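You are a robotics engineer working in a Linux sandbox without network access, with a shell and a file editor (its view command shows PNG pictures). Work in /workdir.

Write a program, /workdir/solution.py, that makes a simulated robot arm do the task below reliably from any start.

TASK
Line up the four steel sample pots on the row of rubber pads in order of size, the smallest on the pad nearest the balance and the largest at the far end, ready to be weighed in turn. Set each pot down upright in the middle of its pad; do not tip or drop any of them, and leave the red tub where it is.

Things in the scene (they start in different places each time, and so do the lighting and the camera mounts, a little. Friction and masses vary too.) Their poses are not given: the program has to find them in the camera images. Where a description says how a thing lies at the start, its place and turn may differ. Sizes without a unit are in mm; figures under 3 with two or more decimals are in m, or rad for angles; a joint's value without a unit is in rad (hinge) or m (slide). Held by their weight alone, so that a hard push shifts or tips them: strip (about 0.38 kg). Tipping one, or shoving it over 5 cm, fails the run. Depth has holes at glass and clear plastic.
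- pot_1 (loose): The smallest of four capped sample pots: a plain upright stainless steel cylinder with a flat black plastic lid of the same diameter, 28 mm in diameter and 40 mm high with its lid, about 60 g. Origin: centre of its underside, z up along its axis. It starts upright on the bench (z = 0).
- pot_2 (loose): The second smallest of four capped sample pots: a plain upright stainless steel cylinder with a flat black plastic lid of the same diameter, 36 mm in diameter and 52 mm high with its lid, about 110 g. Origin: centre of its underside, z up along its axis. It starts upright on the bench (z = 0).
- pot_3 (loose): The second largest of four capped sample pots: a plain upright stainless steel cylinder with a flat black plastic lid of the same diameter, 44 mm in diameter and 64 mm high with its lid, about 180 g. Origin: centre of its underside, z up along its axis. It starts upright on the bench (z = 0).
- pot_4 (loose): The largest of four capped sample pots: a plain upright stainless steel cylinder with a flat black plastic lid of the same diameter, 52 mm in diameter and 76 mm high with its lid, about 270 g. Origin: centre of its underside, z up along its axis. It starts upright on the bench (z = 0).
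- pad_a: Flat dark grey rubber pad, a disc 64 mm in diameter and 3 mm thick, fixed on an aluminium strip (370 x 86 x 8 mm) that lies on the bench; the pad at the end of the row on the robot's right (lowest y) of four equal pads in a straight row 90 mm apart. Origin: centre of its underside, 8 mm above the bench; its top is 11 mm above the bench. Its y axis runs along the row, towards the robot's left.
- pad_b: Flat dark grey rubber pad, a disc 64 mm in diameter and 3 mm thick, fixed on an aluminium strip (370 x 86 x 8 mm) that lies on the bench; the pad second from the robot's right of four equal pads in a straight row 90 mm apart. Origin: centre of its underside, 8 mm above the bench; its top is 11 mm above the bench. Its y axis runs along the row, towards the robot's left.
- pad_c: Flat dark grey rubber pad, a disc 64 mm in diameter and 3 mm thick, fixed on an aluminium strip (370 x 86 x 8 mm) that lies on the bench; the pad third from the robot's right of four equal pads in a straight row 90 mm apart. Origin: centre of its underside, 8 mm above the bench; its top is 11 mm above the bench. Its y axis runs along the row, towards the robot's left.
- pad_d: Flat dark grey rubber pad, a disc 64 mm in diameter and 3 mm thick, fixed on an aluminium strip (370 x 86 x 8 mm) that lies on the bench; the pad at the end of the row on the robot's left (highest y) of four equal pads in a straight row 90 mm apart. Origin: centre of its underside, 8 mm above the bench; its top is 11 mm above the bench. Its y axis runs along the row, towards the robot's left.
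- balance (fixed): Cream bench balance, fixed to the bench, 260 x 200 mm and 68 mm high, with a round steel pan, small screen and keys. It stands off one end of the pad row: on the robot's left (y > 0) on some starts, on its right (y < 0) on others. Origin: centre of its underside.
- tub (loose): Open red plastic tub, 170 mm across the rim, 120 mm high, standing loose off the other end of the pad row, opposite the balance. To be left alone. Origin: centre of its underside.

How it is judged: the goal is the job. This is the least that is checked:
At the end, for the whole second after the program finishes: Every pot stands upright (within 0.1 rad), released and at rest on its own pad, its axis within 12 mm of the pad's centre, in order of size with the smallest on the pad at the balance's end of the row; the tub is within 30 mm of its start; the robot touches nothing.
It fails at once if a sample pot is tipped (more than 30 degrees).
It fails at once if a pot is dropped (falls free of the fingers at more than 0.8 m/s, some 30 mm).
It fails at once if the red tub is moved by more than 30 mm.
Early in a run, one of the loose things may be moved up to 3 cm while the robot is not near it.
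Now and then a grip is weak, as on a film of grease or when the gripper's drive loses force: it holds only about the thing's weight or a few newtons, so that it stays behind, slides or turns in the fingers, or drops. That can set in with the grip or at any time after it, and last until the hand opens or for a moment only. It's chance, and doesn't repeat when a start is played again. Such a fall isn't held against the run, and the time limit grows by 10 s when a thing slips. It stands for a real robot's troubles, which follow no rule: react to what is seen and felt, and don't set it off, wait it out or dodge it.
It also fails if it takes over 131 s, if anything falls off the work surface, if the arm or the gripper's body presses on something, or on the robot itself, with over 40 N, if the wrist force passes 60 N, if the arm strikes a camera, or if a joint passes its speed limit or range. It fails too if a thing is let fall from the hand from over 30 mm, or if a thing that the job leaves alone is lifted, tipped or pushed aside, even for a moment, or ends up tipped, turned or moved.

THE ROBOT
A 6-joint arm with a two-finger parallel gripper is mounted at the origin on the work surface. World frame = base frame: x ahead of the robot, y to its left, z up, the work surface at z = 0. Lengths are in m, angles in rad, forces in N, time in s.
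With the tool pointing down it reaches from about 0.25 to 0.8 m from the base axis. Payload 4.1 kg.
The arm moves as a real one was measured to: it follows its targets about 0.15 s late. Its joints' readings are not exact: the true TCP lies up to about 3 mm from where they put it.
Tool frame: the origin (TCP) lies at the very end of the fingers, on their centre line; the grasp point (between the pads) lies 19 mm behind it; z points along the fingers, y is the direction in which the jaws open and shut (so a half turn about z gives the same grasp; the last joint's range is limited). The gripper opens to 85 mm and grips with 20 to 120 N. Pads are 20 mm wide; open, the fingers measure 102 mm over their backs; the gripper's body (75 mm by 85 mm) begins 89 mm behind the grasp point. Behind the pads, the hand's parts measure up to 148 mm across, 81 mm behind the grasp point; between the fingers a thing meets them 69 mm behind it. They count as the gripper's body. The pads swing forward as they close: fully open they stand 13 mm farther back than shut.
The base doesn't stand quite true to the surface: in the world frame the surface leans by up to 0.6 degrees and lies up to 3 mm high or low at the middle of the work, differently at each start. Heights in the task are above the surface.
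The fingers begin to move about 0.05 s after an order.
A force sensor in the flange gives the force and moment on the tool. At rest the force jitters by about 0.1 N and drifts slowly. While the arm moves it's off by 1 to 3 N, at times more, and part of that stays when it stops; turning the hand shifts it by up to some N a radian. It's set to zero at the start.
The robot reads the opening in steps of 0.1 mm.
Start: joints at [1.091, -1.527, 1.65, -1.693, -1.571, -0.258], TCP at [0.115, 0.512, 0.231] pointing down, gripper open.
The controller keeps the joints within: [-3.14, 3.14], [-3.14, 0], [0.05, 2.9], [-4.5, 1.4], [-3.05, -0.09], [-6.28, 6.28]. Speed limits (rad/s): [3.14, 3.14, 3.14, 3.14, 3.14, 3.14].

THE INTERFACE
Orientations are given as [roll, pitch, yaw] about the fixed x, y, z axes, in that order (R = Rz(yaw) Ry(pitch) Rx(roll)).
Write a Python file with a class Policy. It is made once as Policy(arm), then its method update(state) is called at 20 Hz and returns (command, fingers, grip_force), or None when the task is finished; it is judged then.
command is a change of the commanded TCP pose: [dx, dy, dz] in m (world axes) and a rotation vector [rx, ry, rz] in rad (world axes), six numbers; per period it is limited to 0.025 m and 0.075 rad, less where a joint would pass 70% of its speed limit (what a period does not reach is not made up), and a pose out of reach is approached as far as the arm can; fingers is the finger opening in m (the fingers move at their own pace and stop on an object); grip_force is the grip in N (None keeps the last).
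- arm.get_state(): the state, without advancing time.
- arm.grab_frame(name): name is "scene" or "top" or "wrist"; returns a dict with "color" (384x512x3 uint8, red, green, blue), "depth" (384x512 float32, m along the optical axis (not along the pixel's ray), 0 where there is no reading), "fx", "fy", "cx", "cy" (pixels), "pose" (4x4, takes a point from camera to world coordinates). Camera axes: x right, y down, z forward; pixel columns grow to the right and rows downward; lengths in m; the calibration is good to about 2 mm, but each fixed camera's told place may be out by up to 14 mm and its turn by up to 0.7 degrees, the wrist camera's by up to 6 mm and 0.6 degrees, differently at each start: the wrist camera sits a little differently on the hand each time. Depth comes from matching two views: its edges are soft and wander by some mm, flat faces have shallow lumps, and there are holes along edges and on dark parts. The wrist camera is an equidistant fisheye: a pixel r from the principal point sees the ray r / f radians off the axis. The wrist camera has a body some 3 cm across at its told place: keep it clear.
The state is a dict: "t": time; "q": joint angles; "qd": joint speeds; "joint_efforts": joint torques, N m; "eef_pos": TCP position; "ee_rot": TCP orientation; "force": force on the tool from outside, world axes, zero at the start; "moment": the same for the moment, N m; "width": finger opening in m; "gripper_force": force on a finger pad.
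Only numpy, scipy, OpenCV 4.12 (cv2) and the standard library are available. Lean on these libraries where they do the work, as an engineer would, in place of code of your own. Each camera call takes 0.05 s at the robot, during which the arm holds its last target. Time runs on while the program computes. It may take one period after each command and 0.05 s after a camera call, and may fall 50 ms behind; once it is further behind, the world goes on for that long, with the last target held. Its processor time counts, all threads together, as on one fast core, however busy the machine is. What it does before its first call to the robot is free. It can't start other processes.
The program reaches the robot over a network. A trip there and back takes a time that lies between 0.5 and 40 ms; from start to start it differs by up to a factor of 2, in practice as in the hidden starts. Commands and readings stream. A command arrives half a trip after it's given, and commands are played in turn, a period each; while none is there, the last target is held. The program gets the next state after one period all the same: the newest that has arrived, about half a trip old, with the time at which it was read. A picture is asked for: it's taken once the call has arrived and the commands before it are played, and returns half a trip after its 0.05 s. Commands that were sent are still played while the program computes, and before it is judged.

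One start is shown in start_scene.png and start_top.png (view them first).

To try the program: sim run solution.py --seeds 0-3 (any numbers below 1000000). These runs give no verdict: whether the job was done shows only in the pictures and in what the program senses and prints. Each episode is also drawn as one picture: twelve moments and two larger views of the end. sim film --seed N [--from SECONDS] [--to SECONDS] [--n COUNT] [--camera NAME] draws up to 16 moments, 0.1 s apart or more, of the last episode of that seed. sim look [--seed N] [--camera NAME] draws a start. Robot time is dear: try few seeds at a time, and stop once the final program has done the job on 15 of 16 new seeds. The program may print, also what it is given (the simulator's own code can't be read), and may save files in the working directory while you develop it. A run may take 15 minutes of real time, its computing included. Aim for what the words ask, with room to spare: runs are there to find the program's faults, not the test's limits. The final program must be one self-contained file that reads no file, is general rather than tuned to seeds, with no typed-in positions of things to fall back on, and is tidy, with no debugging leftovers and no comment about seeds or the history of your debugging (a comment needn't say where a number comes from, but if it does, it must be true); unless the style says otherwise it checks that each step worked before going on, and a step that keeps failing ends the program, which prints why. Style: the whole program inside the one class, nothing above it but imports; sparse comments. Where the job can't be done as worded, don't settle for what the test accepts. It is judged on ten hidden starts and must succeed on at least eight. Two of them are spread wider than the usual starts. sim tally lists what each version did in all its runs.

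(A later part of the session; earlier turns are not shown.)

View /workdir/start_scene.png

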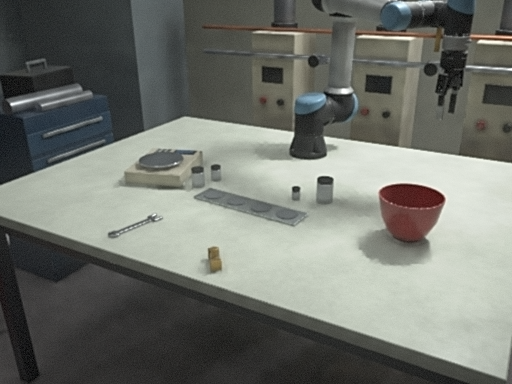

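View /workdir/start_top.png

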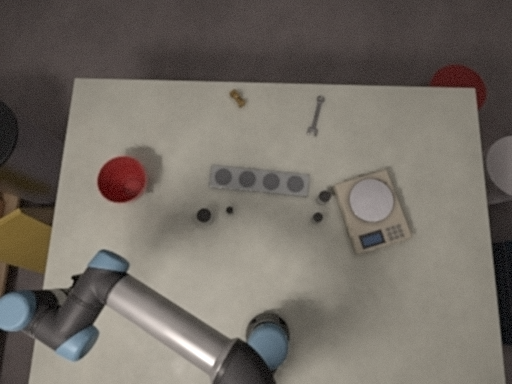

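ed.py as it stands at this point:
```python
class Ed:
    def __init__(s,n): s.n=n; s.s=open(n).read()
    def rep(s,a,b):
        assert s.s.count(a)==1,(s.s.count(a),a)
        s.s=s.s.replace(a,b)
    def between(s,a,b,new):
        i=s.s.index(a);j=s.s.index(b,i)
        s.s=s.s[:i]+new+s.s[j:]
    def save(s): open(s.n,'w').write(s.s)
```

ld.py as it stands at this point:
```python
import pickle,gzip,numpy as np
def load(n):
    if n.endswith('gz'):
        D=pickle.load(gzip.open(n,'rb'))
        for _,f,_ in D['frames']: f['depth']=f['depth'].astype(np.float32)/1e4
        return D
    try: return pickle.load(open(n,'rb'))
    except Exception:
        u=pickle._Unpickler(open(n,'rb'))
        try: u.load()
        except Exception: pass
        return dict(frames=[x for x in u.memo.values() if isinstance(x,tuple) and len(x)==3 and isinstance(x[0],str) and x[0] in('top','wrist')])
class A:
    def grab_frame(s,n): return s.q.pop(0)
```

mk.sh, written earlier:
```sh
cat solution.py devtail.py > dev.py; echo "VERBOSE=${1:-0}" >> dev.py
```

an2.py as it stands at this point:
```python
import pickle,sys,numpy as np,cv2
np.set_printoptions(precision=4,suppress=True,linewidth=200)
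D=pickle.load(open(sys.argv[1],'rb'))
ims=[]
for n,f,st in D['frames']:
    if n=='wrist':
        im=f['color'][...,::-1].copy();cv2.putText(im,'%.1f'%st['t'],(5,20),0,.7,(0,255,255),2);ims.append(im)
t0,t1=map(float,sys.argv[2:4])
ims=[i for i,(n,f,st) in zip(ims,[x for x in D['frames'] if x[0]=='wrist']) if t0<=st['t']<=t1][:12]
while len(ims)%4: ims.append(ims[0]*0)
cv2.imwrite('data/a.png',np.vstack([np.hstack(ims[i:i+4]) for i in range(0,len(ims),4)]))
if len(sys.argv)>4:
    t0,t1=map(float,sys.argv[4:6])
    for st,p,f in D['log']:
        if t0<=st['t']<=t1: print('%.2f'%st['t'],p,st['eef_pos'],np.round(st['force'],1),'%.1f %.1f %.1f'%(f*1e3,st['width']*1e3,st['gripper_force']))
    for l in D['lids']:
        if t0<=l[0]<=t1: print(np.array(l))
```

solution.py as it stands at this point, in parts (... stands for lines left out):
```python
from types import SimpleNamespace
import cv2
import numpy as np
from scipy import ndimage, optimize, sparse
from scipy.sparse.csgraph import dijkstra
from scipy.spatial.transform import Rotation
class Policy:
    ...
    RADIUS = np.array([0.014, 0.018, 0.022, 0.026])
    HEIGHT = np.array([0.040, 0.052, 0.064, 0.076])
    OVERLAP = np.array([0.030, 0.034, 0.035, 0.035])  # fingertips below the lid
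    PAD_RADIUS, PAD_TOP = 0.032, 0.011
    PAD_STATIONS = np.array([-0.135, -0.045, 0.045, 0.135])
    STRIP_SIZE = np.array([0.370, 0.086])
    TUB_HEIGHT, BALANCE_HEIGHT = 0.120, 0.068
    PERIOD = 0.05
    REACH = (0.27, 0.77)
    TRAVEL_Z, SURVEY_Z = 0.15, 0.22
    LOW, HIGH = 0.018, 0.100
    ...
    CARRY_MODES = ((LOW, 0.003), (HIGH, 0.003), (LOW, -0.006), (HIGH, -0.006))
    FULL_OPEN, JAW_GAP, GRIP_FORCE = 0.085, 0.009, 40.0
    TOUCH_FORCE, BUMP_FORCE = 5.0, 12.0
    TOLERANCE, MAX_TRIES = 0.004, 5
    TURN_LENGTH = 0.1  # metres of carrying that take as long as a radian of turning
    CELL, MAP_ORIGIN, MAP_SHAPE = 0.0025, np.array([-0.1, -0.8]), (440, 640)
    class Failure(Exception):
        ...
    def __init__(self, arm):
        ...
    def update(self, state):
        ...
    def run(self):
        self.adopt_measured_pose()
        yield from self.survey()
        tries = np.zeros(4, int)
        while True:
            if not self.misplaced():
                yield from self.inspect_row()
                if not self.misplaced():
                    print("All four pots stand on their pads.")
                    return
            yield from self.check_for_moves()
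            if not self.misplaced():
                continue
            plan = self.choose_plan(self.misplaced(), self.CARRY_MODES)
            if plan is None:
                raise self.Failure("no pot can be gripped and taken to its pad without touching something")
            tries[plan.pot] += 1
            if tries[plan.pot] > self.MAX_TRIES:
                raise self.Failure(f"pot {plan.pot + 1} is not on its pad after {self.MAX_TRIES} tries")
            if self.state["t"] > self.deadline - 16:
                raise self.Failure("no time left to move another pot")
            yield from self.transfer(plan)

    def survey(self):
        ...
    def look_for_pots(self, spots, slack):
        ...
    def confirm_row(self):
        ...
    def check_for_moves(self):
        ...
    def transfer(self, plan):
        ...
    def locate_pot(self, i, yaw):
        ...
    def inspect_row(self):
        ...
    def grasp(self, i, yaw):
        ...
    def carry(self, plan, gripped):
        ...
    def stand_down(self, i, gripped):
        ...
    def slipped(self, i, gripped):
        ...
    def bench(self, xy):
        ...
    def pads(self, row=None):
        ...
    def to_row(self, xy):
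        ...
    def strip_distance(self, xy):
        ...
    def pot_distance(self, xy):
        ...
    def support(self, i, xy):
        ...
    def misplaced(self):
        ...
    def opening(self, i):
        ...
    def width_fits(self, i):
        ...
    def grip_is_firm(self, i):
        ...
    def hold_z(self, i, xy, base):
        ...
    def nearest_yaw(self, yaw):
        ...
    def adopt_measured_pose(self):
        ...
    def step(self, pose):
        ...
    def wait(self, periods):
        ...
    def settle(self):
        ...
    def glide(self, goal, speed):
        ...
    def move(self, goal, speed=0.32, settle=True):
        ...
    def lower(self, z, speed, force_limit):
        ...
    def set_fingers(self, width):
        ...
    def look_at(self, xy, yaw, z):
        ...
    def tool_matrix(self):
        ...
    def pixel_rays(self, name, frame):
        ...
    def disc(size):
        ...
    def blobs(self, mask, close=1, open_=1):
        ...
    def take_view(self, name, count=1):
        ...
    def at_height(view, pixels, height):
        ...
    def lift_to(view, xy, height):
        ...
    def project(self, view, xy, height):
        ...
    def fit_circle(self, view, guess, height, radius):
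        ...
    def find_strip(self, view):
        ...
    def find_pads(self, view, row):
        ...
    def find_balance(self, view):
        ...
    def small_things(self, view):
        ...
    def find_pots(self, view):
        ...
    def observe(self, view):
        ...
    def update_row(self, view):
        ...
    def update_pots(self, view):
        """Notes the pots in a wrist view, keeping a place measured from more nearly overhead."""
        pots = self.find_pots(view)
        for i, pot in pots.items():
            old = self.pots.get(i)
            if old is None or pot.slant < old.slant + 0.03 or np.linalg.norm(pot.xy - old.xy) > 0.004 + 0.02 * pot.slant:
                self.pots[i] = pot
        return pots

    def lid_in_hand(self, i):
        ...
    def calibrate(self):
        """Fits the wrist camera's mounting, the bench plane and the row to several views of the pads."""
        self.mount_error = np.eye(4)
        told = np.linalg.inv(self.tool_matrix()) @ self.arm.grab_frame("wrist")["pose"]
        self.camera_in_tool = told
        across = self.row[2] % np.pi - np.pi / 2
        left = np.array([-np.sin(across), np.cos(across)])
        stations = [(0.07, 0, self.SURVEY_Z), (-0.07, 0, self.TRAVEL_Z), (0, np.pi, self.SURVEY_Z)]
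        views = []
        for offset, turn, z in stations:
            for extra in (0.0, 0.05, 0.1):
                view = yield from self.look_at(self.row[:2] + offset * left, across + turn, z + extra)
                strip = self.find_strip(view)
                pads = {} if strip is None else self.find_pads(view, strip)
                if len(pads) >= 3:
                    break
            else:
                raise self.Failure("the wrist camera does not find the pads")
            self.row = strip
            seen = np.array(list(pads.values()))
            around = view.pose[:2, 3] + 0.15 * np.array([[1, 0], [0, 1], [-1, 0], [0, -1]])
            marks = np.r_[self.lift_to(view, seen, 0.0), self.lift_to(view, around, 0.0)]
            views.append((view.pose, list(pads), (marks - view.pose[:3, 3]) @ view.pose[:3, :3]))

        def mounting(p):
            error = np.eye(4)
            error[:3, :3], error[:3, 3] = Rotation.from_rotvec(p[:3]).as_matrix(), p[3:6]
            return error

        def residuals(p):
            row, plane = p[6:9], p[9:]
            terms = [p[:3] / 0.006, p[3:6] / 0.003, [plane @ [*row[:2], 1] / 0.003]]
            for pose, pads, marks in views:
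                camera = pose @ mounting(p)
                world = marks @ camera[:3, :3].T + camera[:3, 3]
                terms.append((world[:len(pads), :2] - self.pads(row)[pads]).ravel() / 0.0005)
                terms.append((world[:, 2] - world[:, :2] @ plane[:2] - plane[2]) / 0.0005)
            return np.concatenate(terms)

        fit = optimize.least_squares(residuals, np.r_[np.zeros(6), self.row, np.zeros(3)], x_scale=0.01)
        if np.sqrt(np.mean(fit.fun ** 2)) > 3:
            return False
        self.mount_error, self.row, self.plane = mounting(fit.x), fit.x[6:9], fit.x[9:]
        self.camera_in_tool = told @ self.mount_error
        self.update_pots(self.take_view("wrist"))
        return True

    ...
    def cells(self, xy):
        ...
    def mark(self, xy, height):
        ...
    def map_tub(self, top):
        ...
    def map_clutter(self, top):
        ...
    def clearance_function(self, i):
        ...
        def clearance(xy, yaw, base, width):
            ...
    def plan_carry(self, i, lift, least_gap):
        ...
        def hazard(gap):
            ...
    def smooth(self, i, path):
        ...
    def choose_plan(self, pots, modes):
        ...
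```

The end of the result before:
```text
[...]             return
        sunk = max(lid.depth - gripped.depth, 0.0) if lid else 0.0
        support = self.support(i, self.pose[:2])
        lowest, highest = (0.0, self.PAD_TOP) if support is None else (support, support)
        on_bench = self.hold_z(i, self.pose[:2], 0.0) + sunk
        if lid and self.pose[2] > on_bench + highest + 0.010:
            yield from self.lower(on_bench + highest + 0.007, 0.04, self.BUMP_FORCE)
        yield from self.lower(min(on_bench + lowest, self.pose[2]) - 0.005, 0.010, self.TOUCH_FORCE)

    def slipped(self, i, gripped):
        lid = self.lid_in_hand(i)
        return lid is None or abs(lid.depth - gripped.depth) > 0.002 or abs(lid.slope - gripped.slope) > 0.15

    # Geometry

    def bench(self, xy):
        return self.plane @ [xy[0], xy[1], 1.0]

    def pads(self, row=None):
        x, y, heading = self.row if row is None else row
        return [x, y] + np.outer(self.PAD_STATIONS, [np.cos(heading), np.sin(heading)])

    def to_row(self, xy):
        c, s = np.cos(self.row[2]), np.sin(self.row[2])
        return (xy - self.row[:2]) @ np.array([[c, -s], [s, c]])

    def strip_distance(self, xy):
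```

```bash
cd /workdir; python3 - <<'E'
from ed import Ed
e=Ed('solution.py')
d="""            if self.state["t"] > self.deadline - 16:
                raise self.Failure("no time left to move another pot")
"""
e.rep(d,"")
e.rep("            yield from self.check_for_moves()\n",d+"            yield from self.check_for_moves()\n")
e.rep("""            if old is None or pot.slant < old.slant + 0.03 or np.linalg.norm(pot.xy - old.xy) > 0.004 + 0.02 * pot.slant:
""","""            doubt = 0.004 + 0.02 * pot.slant
            if old is None or pot.slant < old.slant + 0.03 or np.linalg.norm(pot.xy - old.xy) > doubt:
""")
e.rep("""Fits the wrist camera's mounting, the bench plane and the row to several views of the pads.""","""Fits the wrist camera's mounting, the bench plane and the row to views of the pads; True if they agree.""")
e.save()
from ld import *
import glob
for n in glob.glob('data/*.gz'):
    D=load(n);m=0;ref=None;c=0
    for st,p,f in D['log']:
        if st['gripper_force']>20:
            c+=1
            if c==25: ref=st['force'];z=p[2]
            if c>25 and abs(p[2]-z)<.003: m=max(m,np.linalg.norm(st['force']-ref))
        else: c=0
    print(n,round(m,1))
E
awk 'length>120' solution.py; sim run solution.py --seeds 1000-1007
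```

```text
data/run_202700.gz 2.0
data/run_235243.gz 1.7
data/run_244736.gz 4.2
data/run_213708.gz 12.0
data/run_210570.gz 2.4
data/run_220097.gz 13.7
data/run_226761.gz 1.7
seed 1000: ran (86.54 s, 0.31 s of it while the program computed)
  peaks (forces smoothed over 0.04 s; joint_speed as a share of its limit): {'wrist_N': 9.51, 'joint_speed': 0.47}
  printed:
    The views of the pads disagree; surveying again.
    All four pots stand on their pads.
seed 1001: ran (81.46 s, 0.39 s of it while the program computed)
  peaks (forces smoothed over 0.04 s; joint_speed as a share of its limit): {'wrist_N': 11.44, 'joint_speed': 0.44}
  printed:
    All four pots stand on their pads.
seed 1002: ran (80.51 s, 0.4 s of it while the program computed)
  peaks (forces smoothed over 0.04 s; joint_speed as a share of its limit): {'wrist_N': 15.16, 'joint_speed': 0.5}
  printed:
    All four pots stand on their pads.
seed 1003: ran (85.98 s, 0.48 s of it while the program computed)
  peaks (forces smoothed over 0.04 s; joint_speed as a share of its limit): {'wrist_N': 10.9, 'joint_speed': 0.51}
  printed:
    Pot 2 slipped; standing it down.
    All four pots stand on their pads.
seed 1004: ran (83.63 s, 0.34 s of it while the program computed)
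  peaks (forces smoothed over 0.04 s; joint_speed as a share of its limit): {'wrist_N': 8.88, 'joint_speed': 0.54}
  printed:
    No firm grip on pot 3.
    All four pots stand on their pads.
seed 1005: ran (74.14 s, 0.43 s of it while the program computed)
  peaks (forces smoothed over 0.04 s; joint_speed as a share of its limit): {'wrist_N': 9.16, 'joint_speed': 0.46}
  printed:
    All four pots stand on their pads.
seed 1006: ran (71.23 s, 0.32 s of it while the program computed)
  peaks (forces smoothed over 0.04 s; joint_speed as a share of its limit): {'wrist_N': 11.28, 'joint_speed': 0.45}
  printed:
    All four pots stand on their pads.
seed 1007: ran (75.5 s, 0.33 s of it while the program computed)
  peaks (forces smoothed over 0.04 s; joint_speed as a share of its limit): {'wrist_N': 11.35, 'joint_speed': 0.44}
  printed:
    No firm grip on pot 1.
    All four pots stand on their pads.
seed 1000 drawn, picture: /workdir/pics/film_21_1000.png
seed 1001 drawn, picture: /workdir/pics/film_21_1001.png
seed 1002 drawn, picture: /workdir/pics/film_21_1002.png
seed 1003 drawn, picture: /workdir/pics/film_21_1003.png
seed 1004 drawn, picture: /workdir/pics/film_21_1004.png
seed 1005 drawn, picture: /workdir/pics/film_21_1005.png
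seed 1006 drawn, picture: /workdir/pics/film_21_1006.png
seed 1007 drawn, picture: /workdir/pics/film_21_1007.png
8 run
```

```bash
cd /workdir; cat > ends.py <<'E'
import cv2,numpy as np,sys
ims=[]
for n in sys.argv[1:]:
    im=cv2.imread(n);e=np.hstack([im[700:1000,:600],cv2.resize(im[675:,600:],(400,300))]);cv2.putText(e,n[-8:-4],(5,25),0,.8,(0,255,255),2);ims.append(e)
cv2.imwrite('data/a.png',np.vstack([np.hstack(ims[i:i+2]) for i in range(0,len(ims),2)]))
E
python3 ends.py pics/film_21_100?.png; python3 - <<'E'
from ld import *
for n in ('data/run_213708.gz','data/run_220097.gz'):
    D=load(n);c=0
    for st,p,f in D['log']:
        if st['gripper_force']>20:
            c+=1
            if c==25: ref=st['force'];z=p[2]
            if c>25 and abs(p[2]-z)<.003 and np.linalg.norm(st['force']-ref)>5: print(n,round(st['t'],2),np.round(st['force']-ref,1))
        else: c=0
E
```

View /workdir/data/a.png

```text
data/run_213708.gz 24.98 [-1.9  1.   7.5]
data/run_213708.gz 25.02 [-2.6  0.5 11.7]
data/run_213708.gz 25.07 [-1.5  1.   7.7]
data/run_220097.gz 92.45 [-4.   0.6  8.8]
data/run_220097.gz 92.5 [-4.3  1.1 12.9]
data/run_220097.gz 92.55 [-3.8  0.4  9.4]
data/run_220097.gz 92.6 [-2.8 -0.7  5.3]
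```

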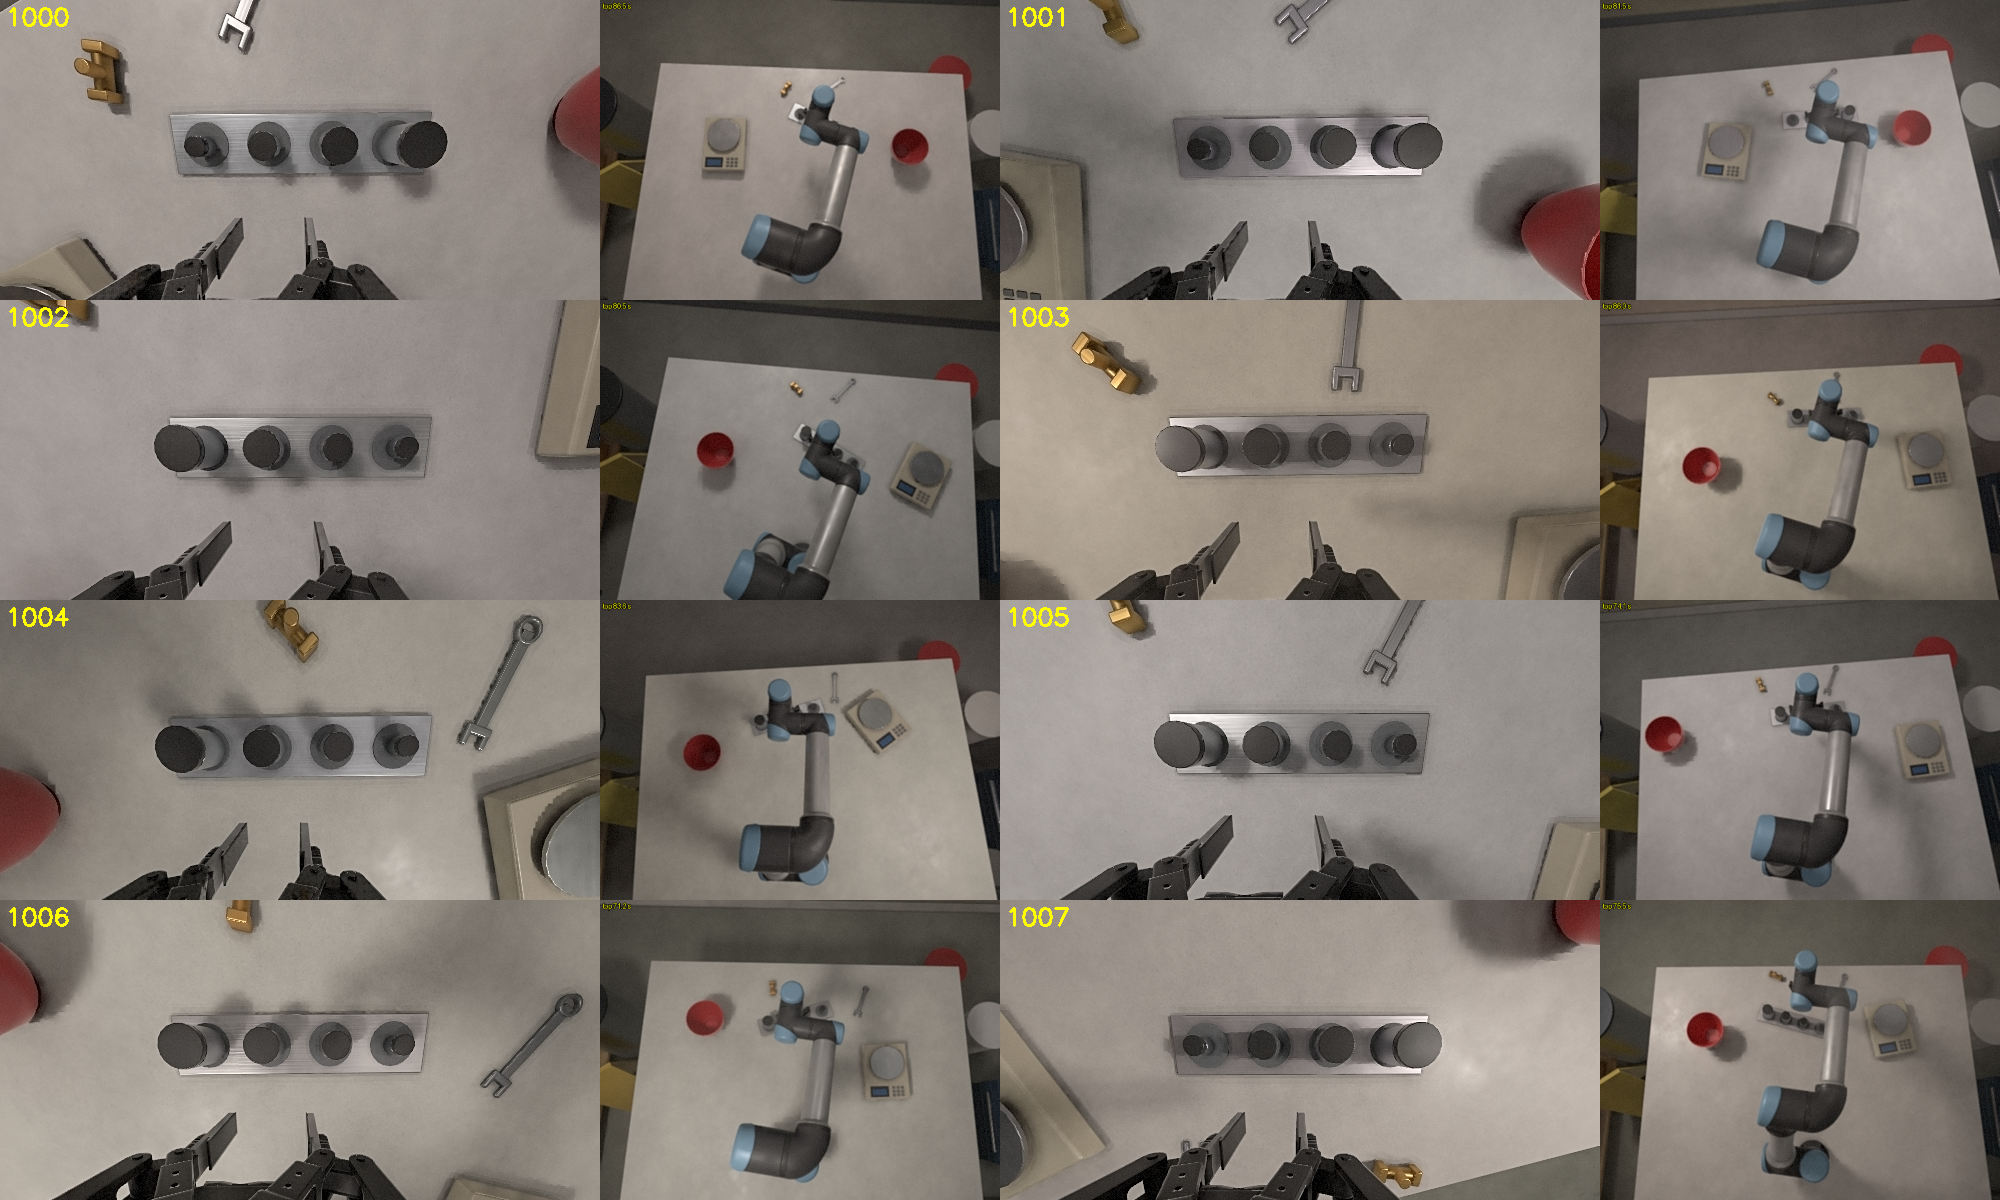

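```bash
cd /workdir; sim run solution.py --seeds 1008-1015 | tee data/l2; python3 ends.py $(grep -o '/workdir/pics/.*png' data/l2); sim film --seed 1000 --from 1 --to 16 --n 16 --camera top > data/l; python3 - <<'E'
import cv2,numpy as np
im=cv2.imread(open('data/l').read().split()[-1]);T=[im[r*225:(r+1)*225,c*300:(c+1)*300] for r in range(4) for c in range(4)]
t=[cv2.resize(np.clip(128+2*(x.astype(int)-T[0]),0,255).astype('u1')[30:140,70:230],(400,275)) for x in T]
cv2.imwrite('data/b.png',np.vstack([np.hstack(t[i:i+4]) for i in (0,4,8,12)]))
E
```

View /workdir/data/a.png

View /workdir/data/b.png

```text
seed 1008: ran (88.87 s, 0.38 s of it while the program computed)
  peaks (forces smoothed over 0.04 s; joint_speed as a share of its limit): {'wrist_N': 10.46, 'joint_speed': 0.53}
  printed:
    No firm grip on pot 1.
    No firm grip on pot 2.
    All four pots stand on their pads.
seed 1009: ran (77.8 s, 0.38 s of it while the program computed)
  peaks (forces smoothed over 0.04 s; joint_speed as a share of its limit): {'wrist_N': 11.22, 'joint_speed': 0.49}
  printed:
    All four pots stand on their pads.
seed 1010: ran (79.76 s, 0.39 s of it while the program computed)
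  peaks (forces smoothed over 0.04 s; joint_speed as a share of its limit): {'wrist_N': 9.25, 'joint_speed': 0.5}
  printed:
    All four pots stand on their pads.
seed 1011: ran (81.38 s, 0.37 s of it while the program computed)
  peaks (forces smoothed over 0.04 s; joint_speed as a share of its limit): {'wrist_N': 12.12, 'joint_speed': 0.44}
  printed:
    Pot 4 slipped; standing it down.
    All four pots stand on their pads.
seed 1012: ran (78.11 s, 0.23 s of it while the program computed)
  peaks (forces smoothed over 0.04 s; joint_speed as a share of its limit): {'wrist_N': 10.9, 'joint_speed': 0.54}
  printed:
    All four pots stand on their pads.
seed 1013: ran (74.57 s, 0.38 s of it while the program computed)
  peaks (forces smoothed over 0.04 s; joint_speed as a share of its limit): {'wrist_N': 11.68, 'joint_speed': 0.53}
  printed:
    All four pots stand on their pads.
seed 1014: ran (76.58 s, 0.32 s of it while the program computed)
  peaks (forces smoothed over 0.04 s; joint_speed as a share of its limit): {'wrist_N': 10.25, 'joint_speed': 0.46}
  printed:
    All four pots stand on their pads.
seed 1015: ran (78.92 s, 0.26 s of it while the program computed)
  peaks (forces smoothed over 0.04 s; joint_speed as a share of its limit): {'wrist_N': 10.76, 'joint_speed': 0.44}
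  printed:
    All four pots stand on their pads.
seed 1008 drawn, picture: /workdir/pics/film_29_1008.png
seed 1009 drawn, picture: /workdir/pics/film_29_1009.png
seed 1010 drawn, picture: /workdir/pics/film_29_1010.png
seed 1011 drawn, picture: /workdir/pics/film_29_1011.png
seed 1012 drawn, picture: /workdir/pics/film_29_1012.png
seed 1013 drawn, picture: /workdir/pics/film_29_1013.png
seed 1014 drawn, picture: /workdir/pics/film_29_1014.png
seed 1015 drawn, picture: /workdir/pics/film_29_1015.png
8 run
```

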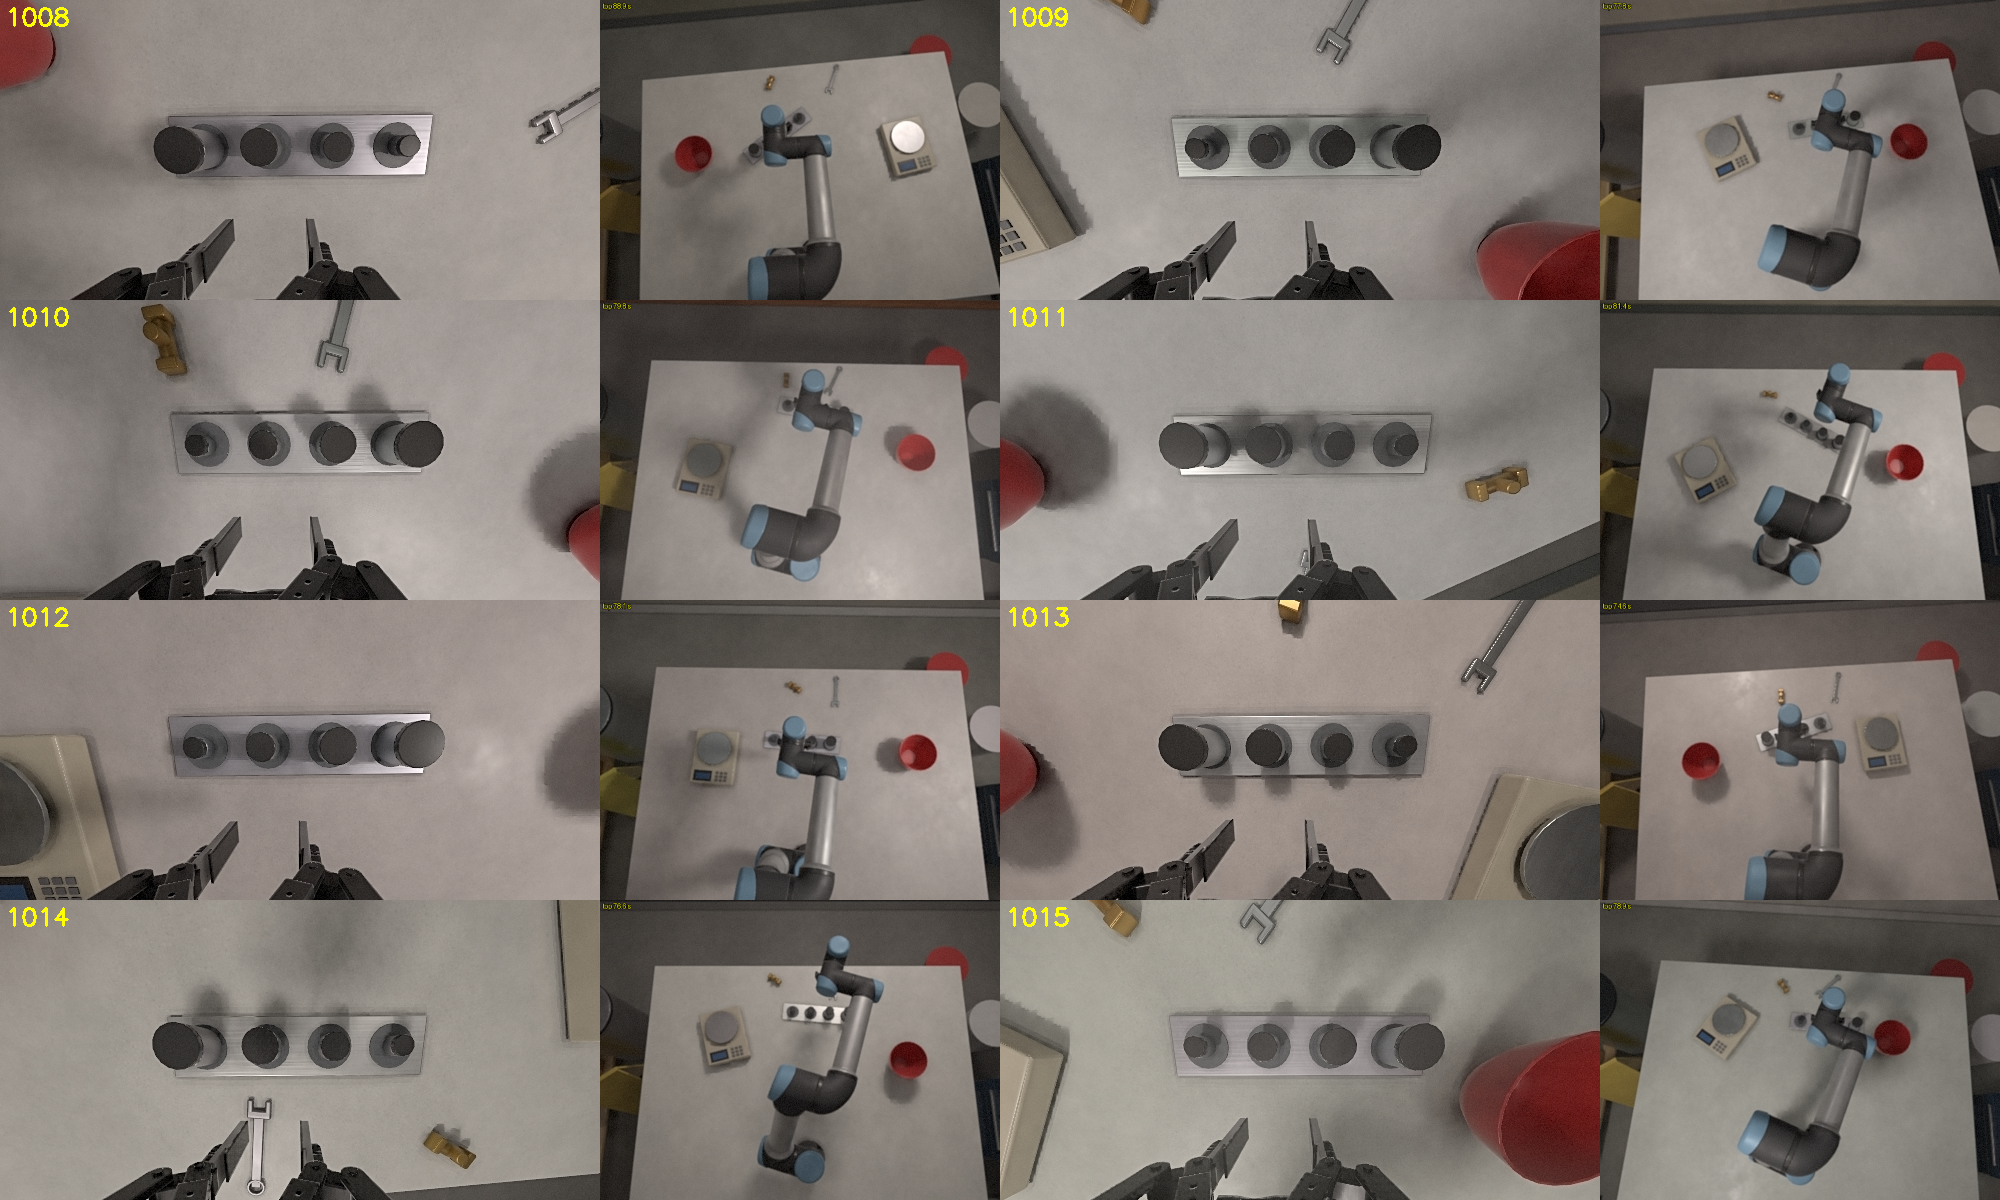

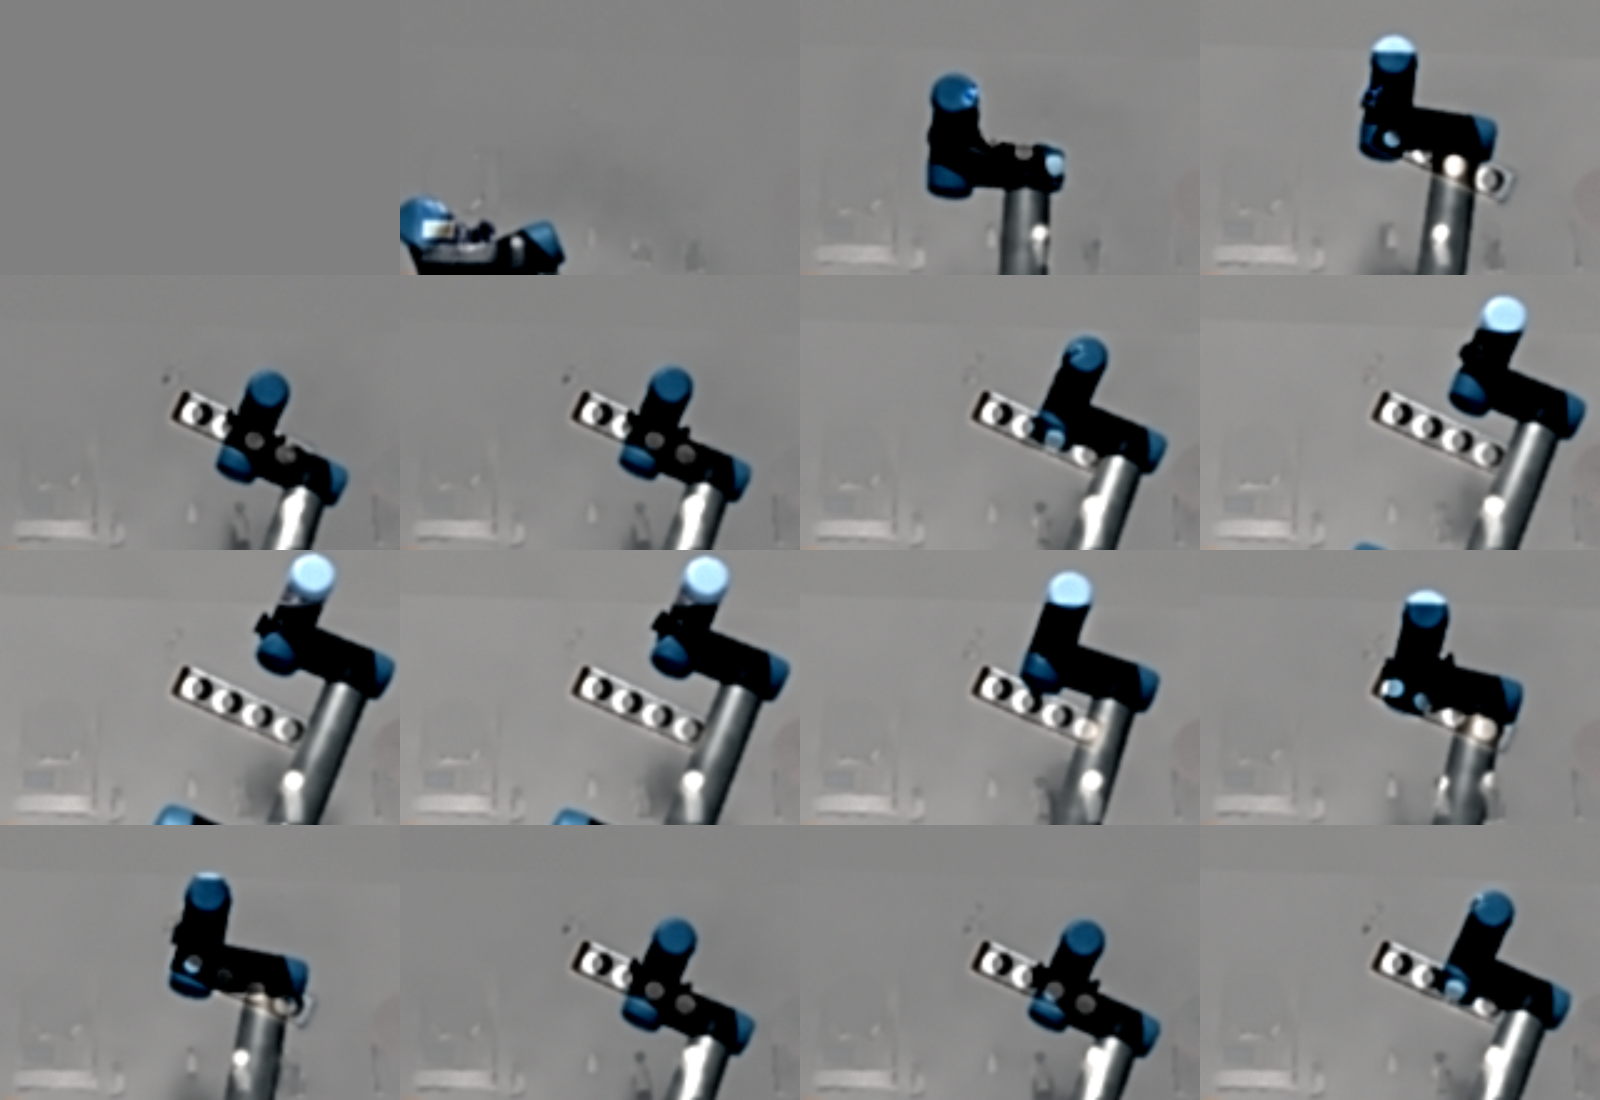

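```bash
cd /workdir; sim tally; rm -rf dev.py inj.py high.py probe.py devtail.py injtail.py an?.py ed.py ends.py ld.py mk.sh data __pycache__; grep -n "#" solution.py; wc -l solution.py; ls
```

```text
version 1, probe.py: 1 runs, on seeds 0; peak wrist force 2 N, highest fall 0 mm, largest shift of a thing to be left alone 0 mm
version 2, dev.py: 1 runs, on seeds 0; peak wrist force 10 N, highest fall 0 mm, largest shift of a thing to be left alone 0 mm
version 3, dev.py: 4 runs, on seeds 1-4; peak wrist force 12 N, highest fall 0 mm, largest shift of a thing to be left alone 0 mm
version 4, dev.py: 4 runs, on seeds 24,26,30,34; peak wrist force 13 N, highest fall 0 mm, largest shift of a thing to be left alone 0 mm
version 5, inj.py: 2 runs, on seeds 33,37; peak wrist force 11 N, highest fall 9 mm, largest shift of a thing to be left alone 0 mm
version 6, high.py: 1 runs, on seeds 40; peak wrist force 10 N, highest fall 0 mm, largest shift of a thing to be left alone 0 mm
version 7, solution.py as it stands: 16 runs, on seeds 1000-1015; peak wrist force 15 N, highest fall 0 mm, largest shift of a thing to be left alone 0 mm
18:    OVERLAP = np.array([0.030, 0.034, 0.035, 0.035])  # fingertips below the lid
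28:    # Carrying height and least gap to the (padded) obstacle map, in order of preference.
33:    TURN_LENGTH = 0.1  # metres of carrying that take as long as a radian of turning
49:        self.row = None  # x, y and heading towards the largest pot's pad
63:    # The job
107:        # The median, because one thing may have been moved since the top view was taken.
221:        # Back up until the pot is over a place where it can stand.
247:    # Geometry
294:    # Motion
367:    # Cameras
468:    # Finding things
618:    # Obstacles and routes
656:            # Upright cylinders around the pot and the hand: offset along the jaws, radius, underside.
697:            # Travel along the jaws is preferred: a slipping pot then stays between the pads.
736 solution.py
pics
solution.py
start_scene.png
start_top.png
```

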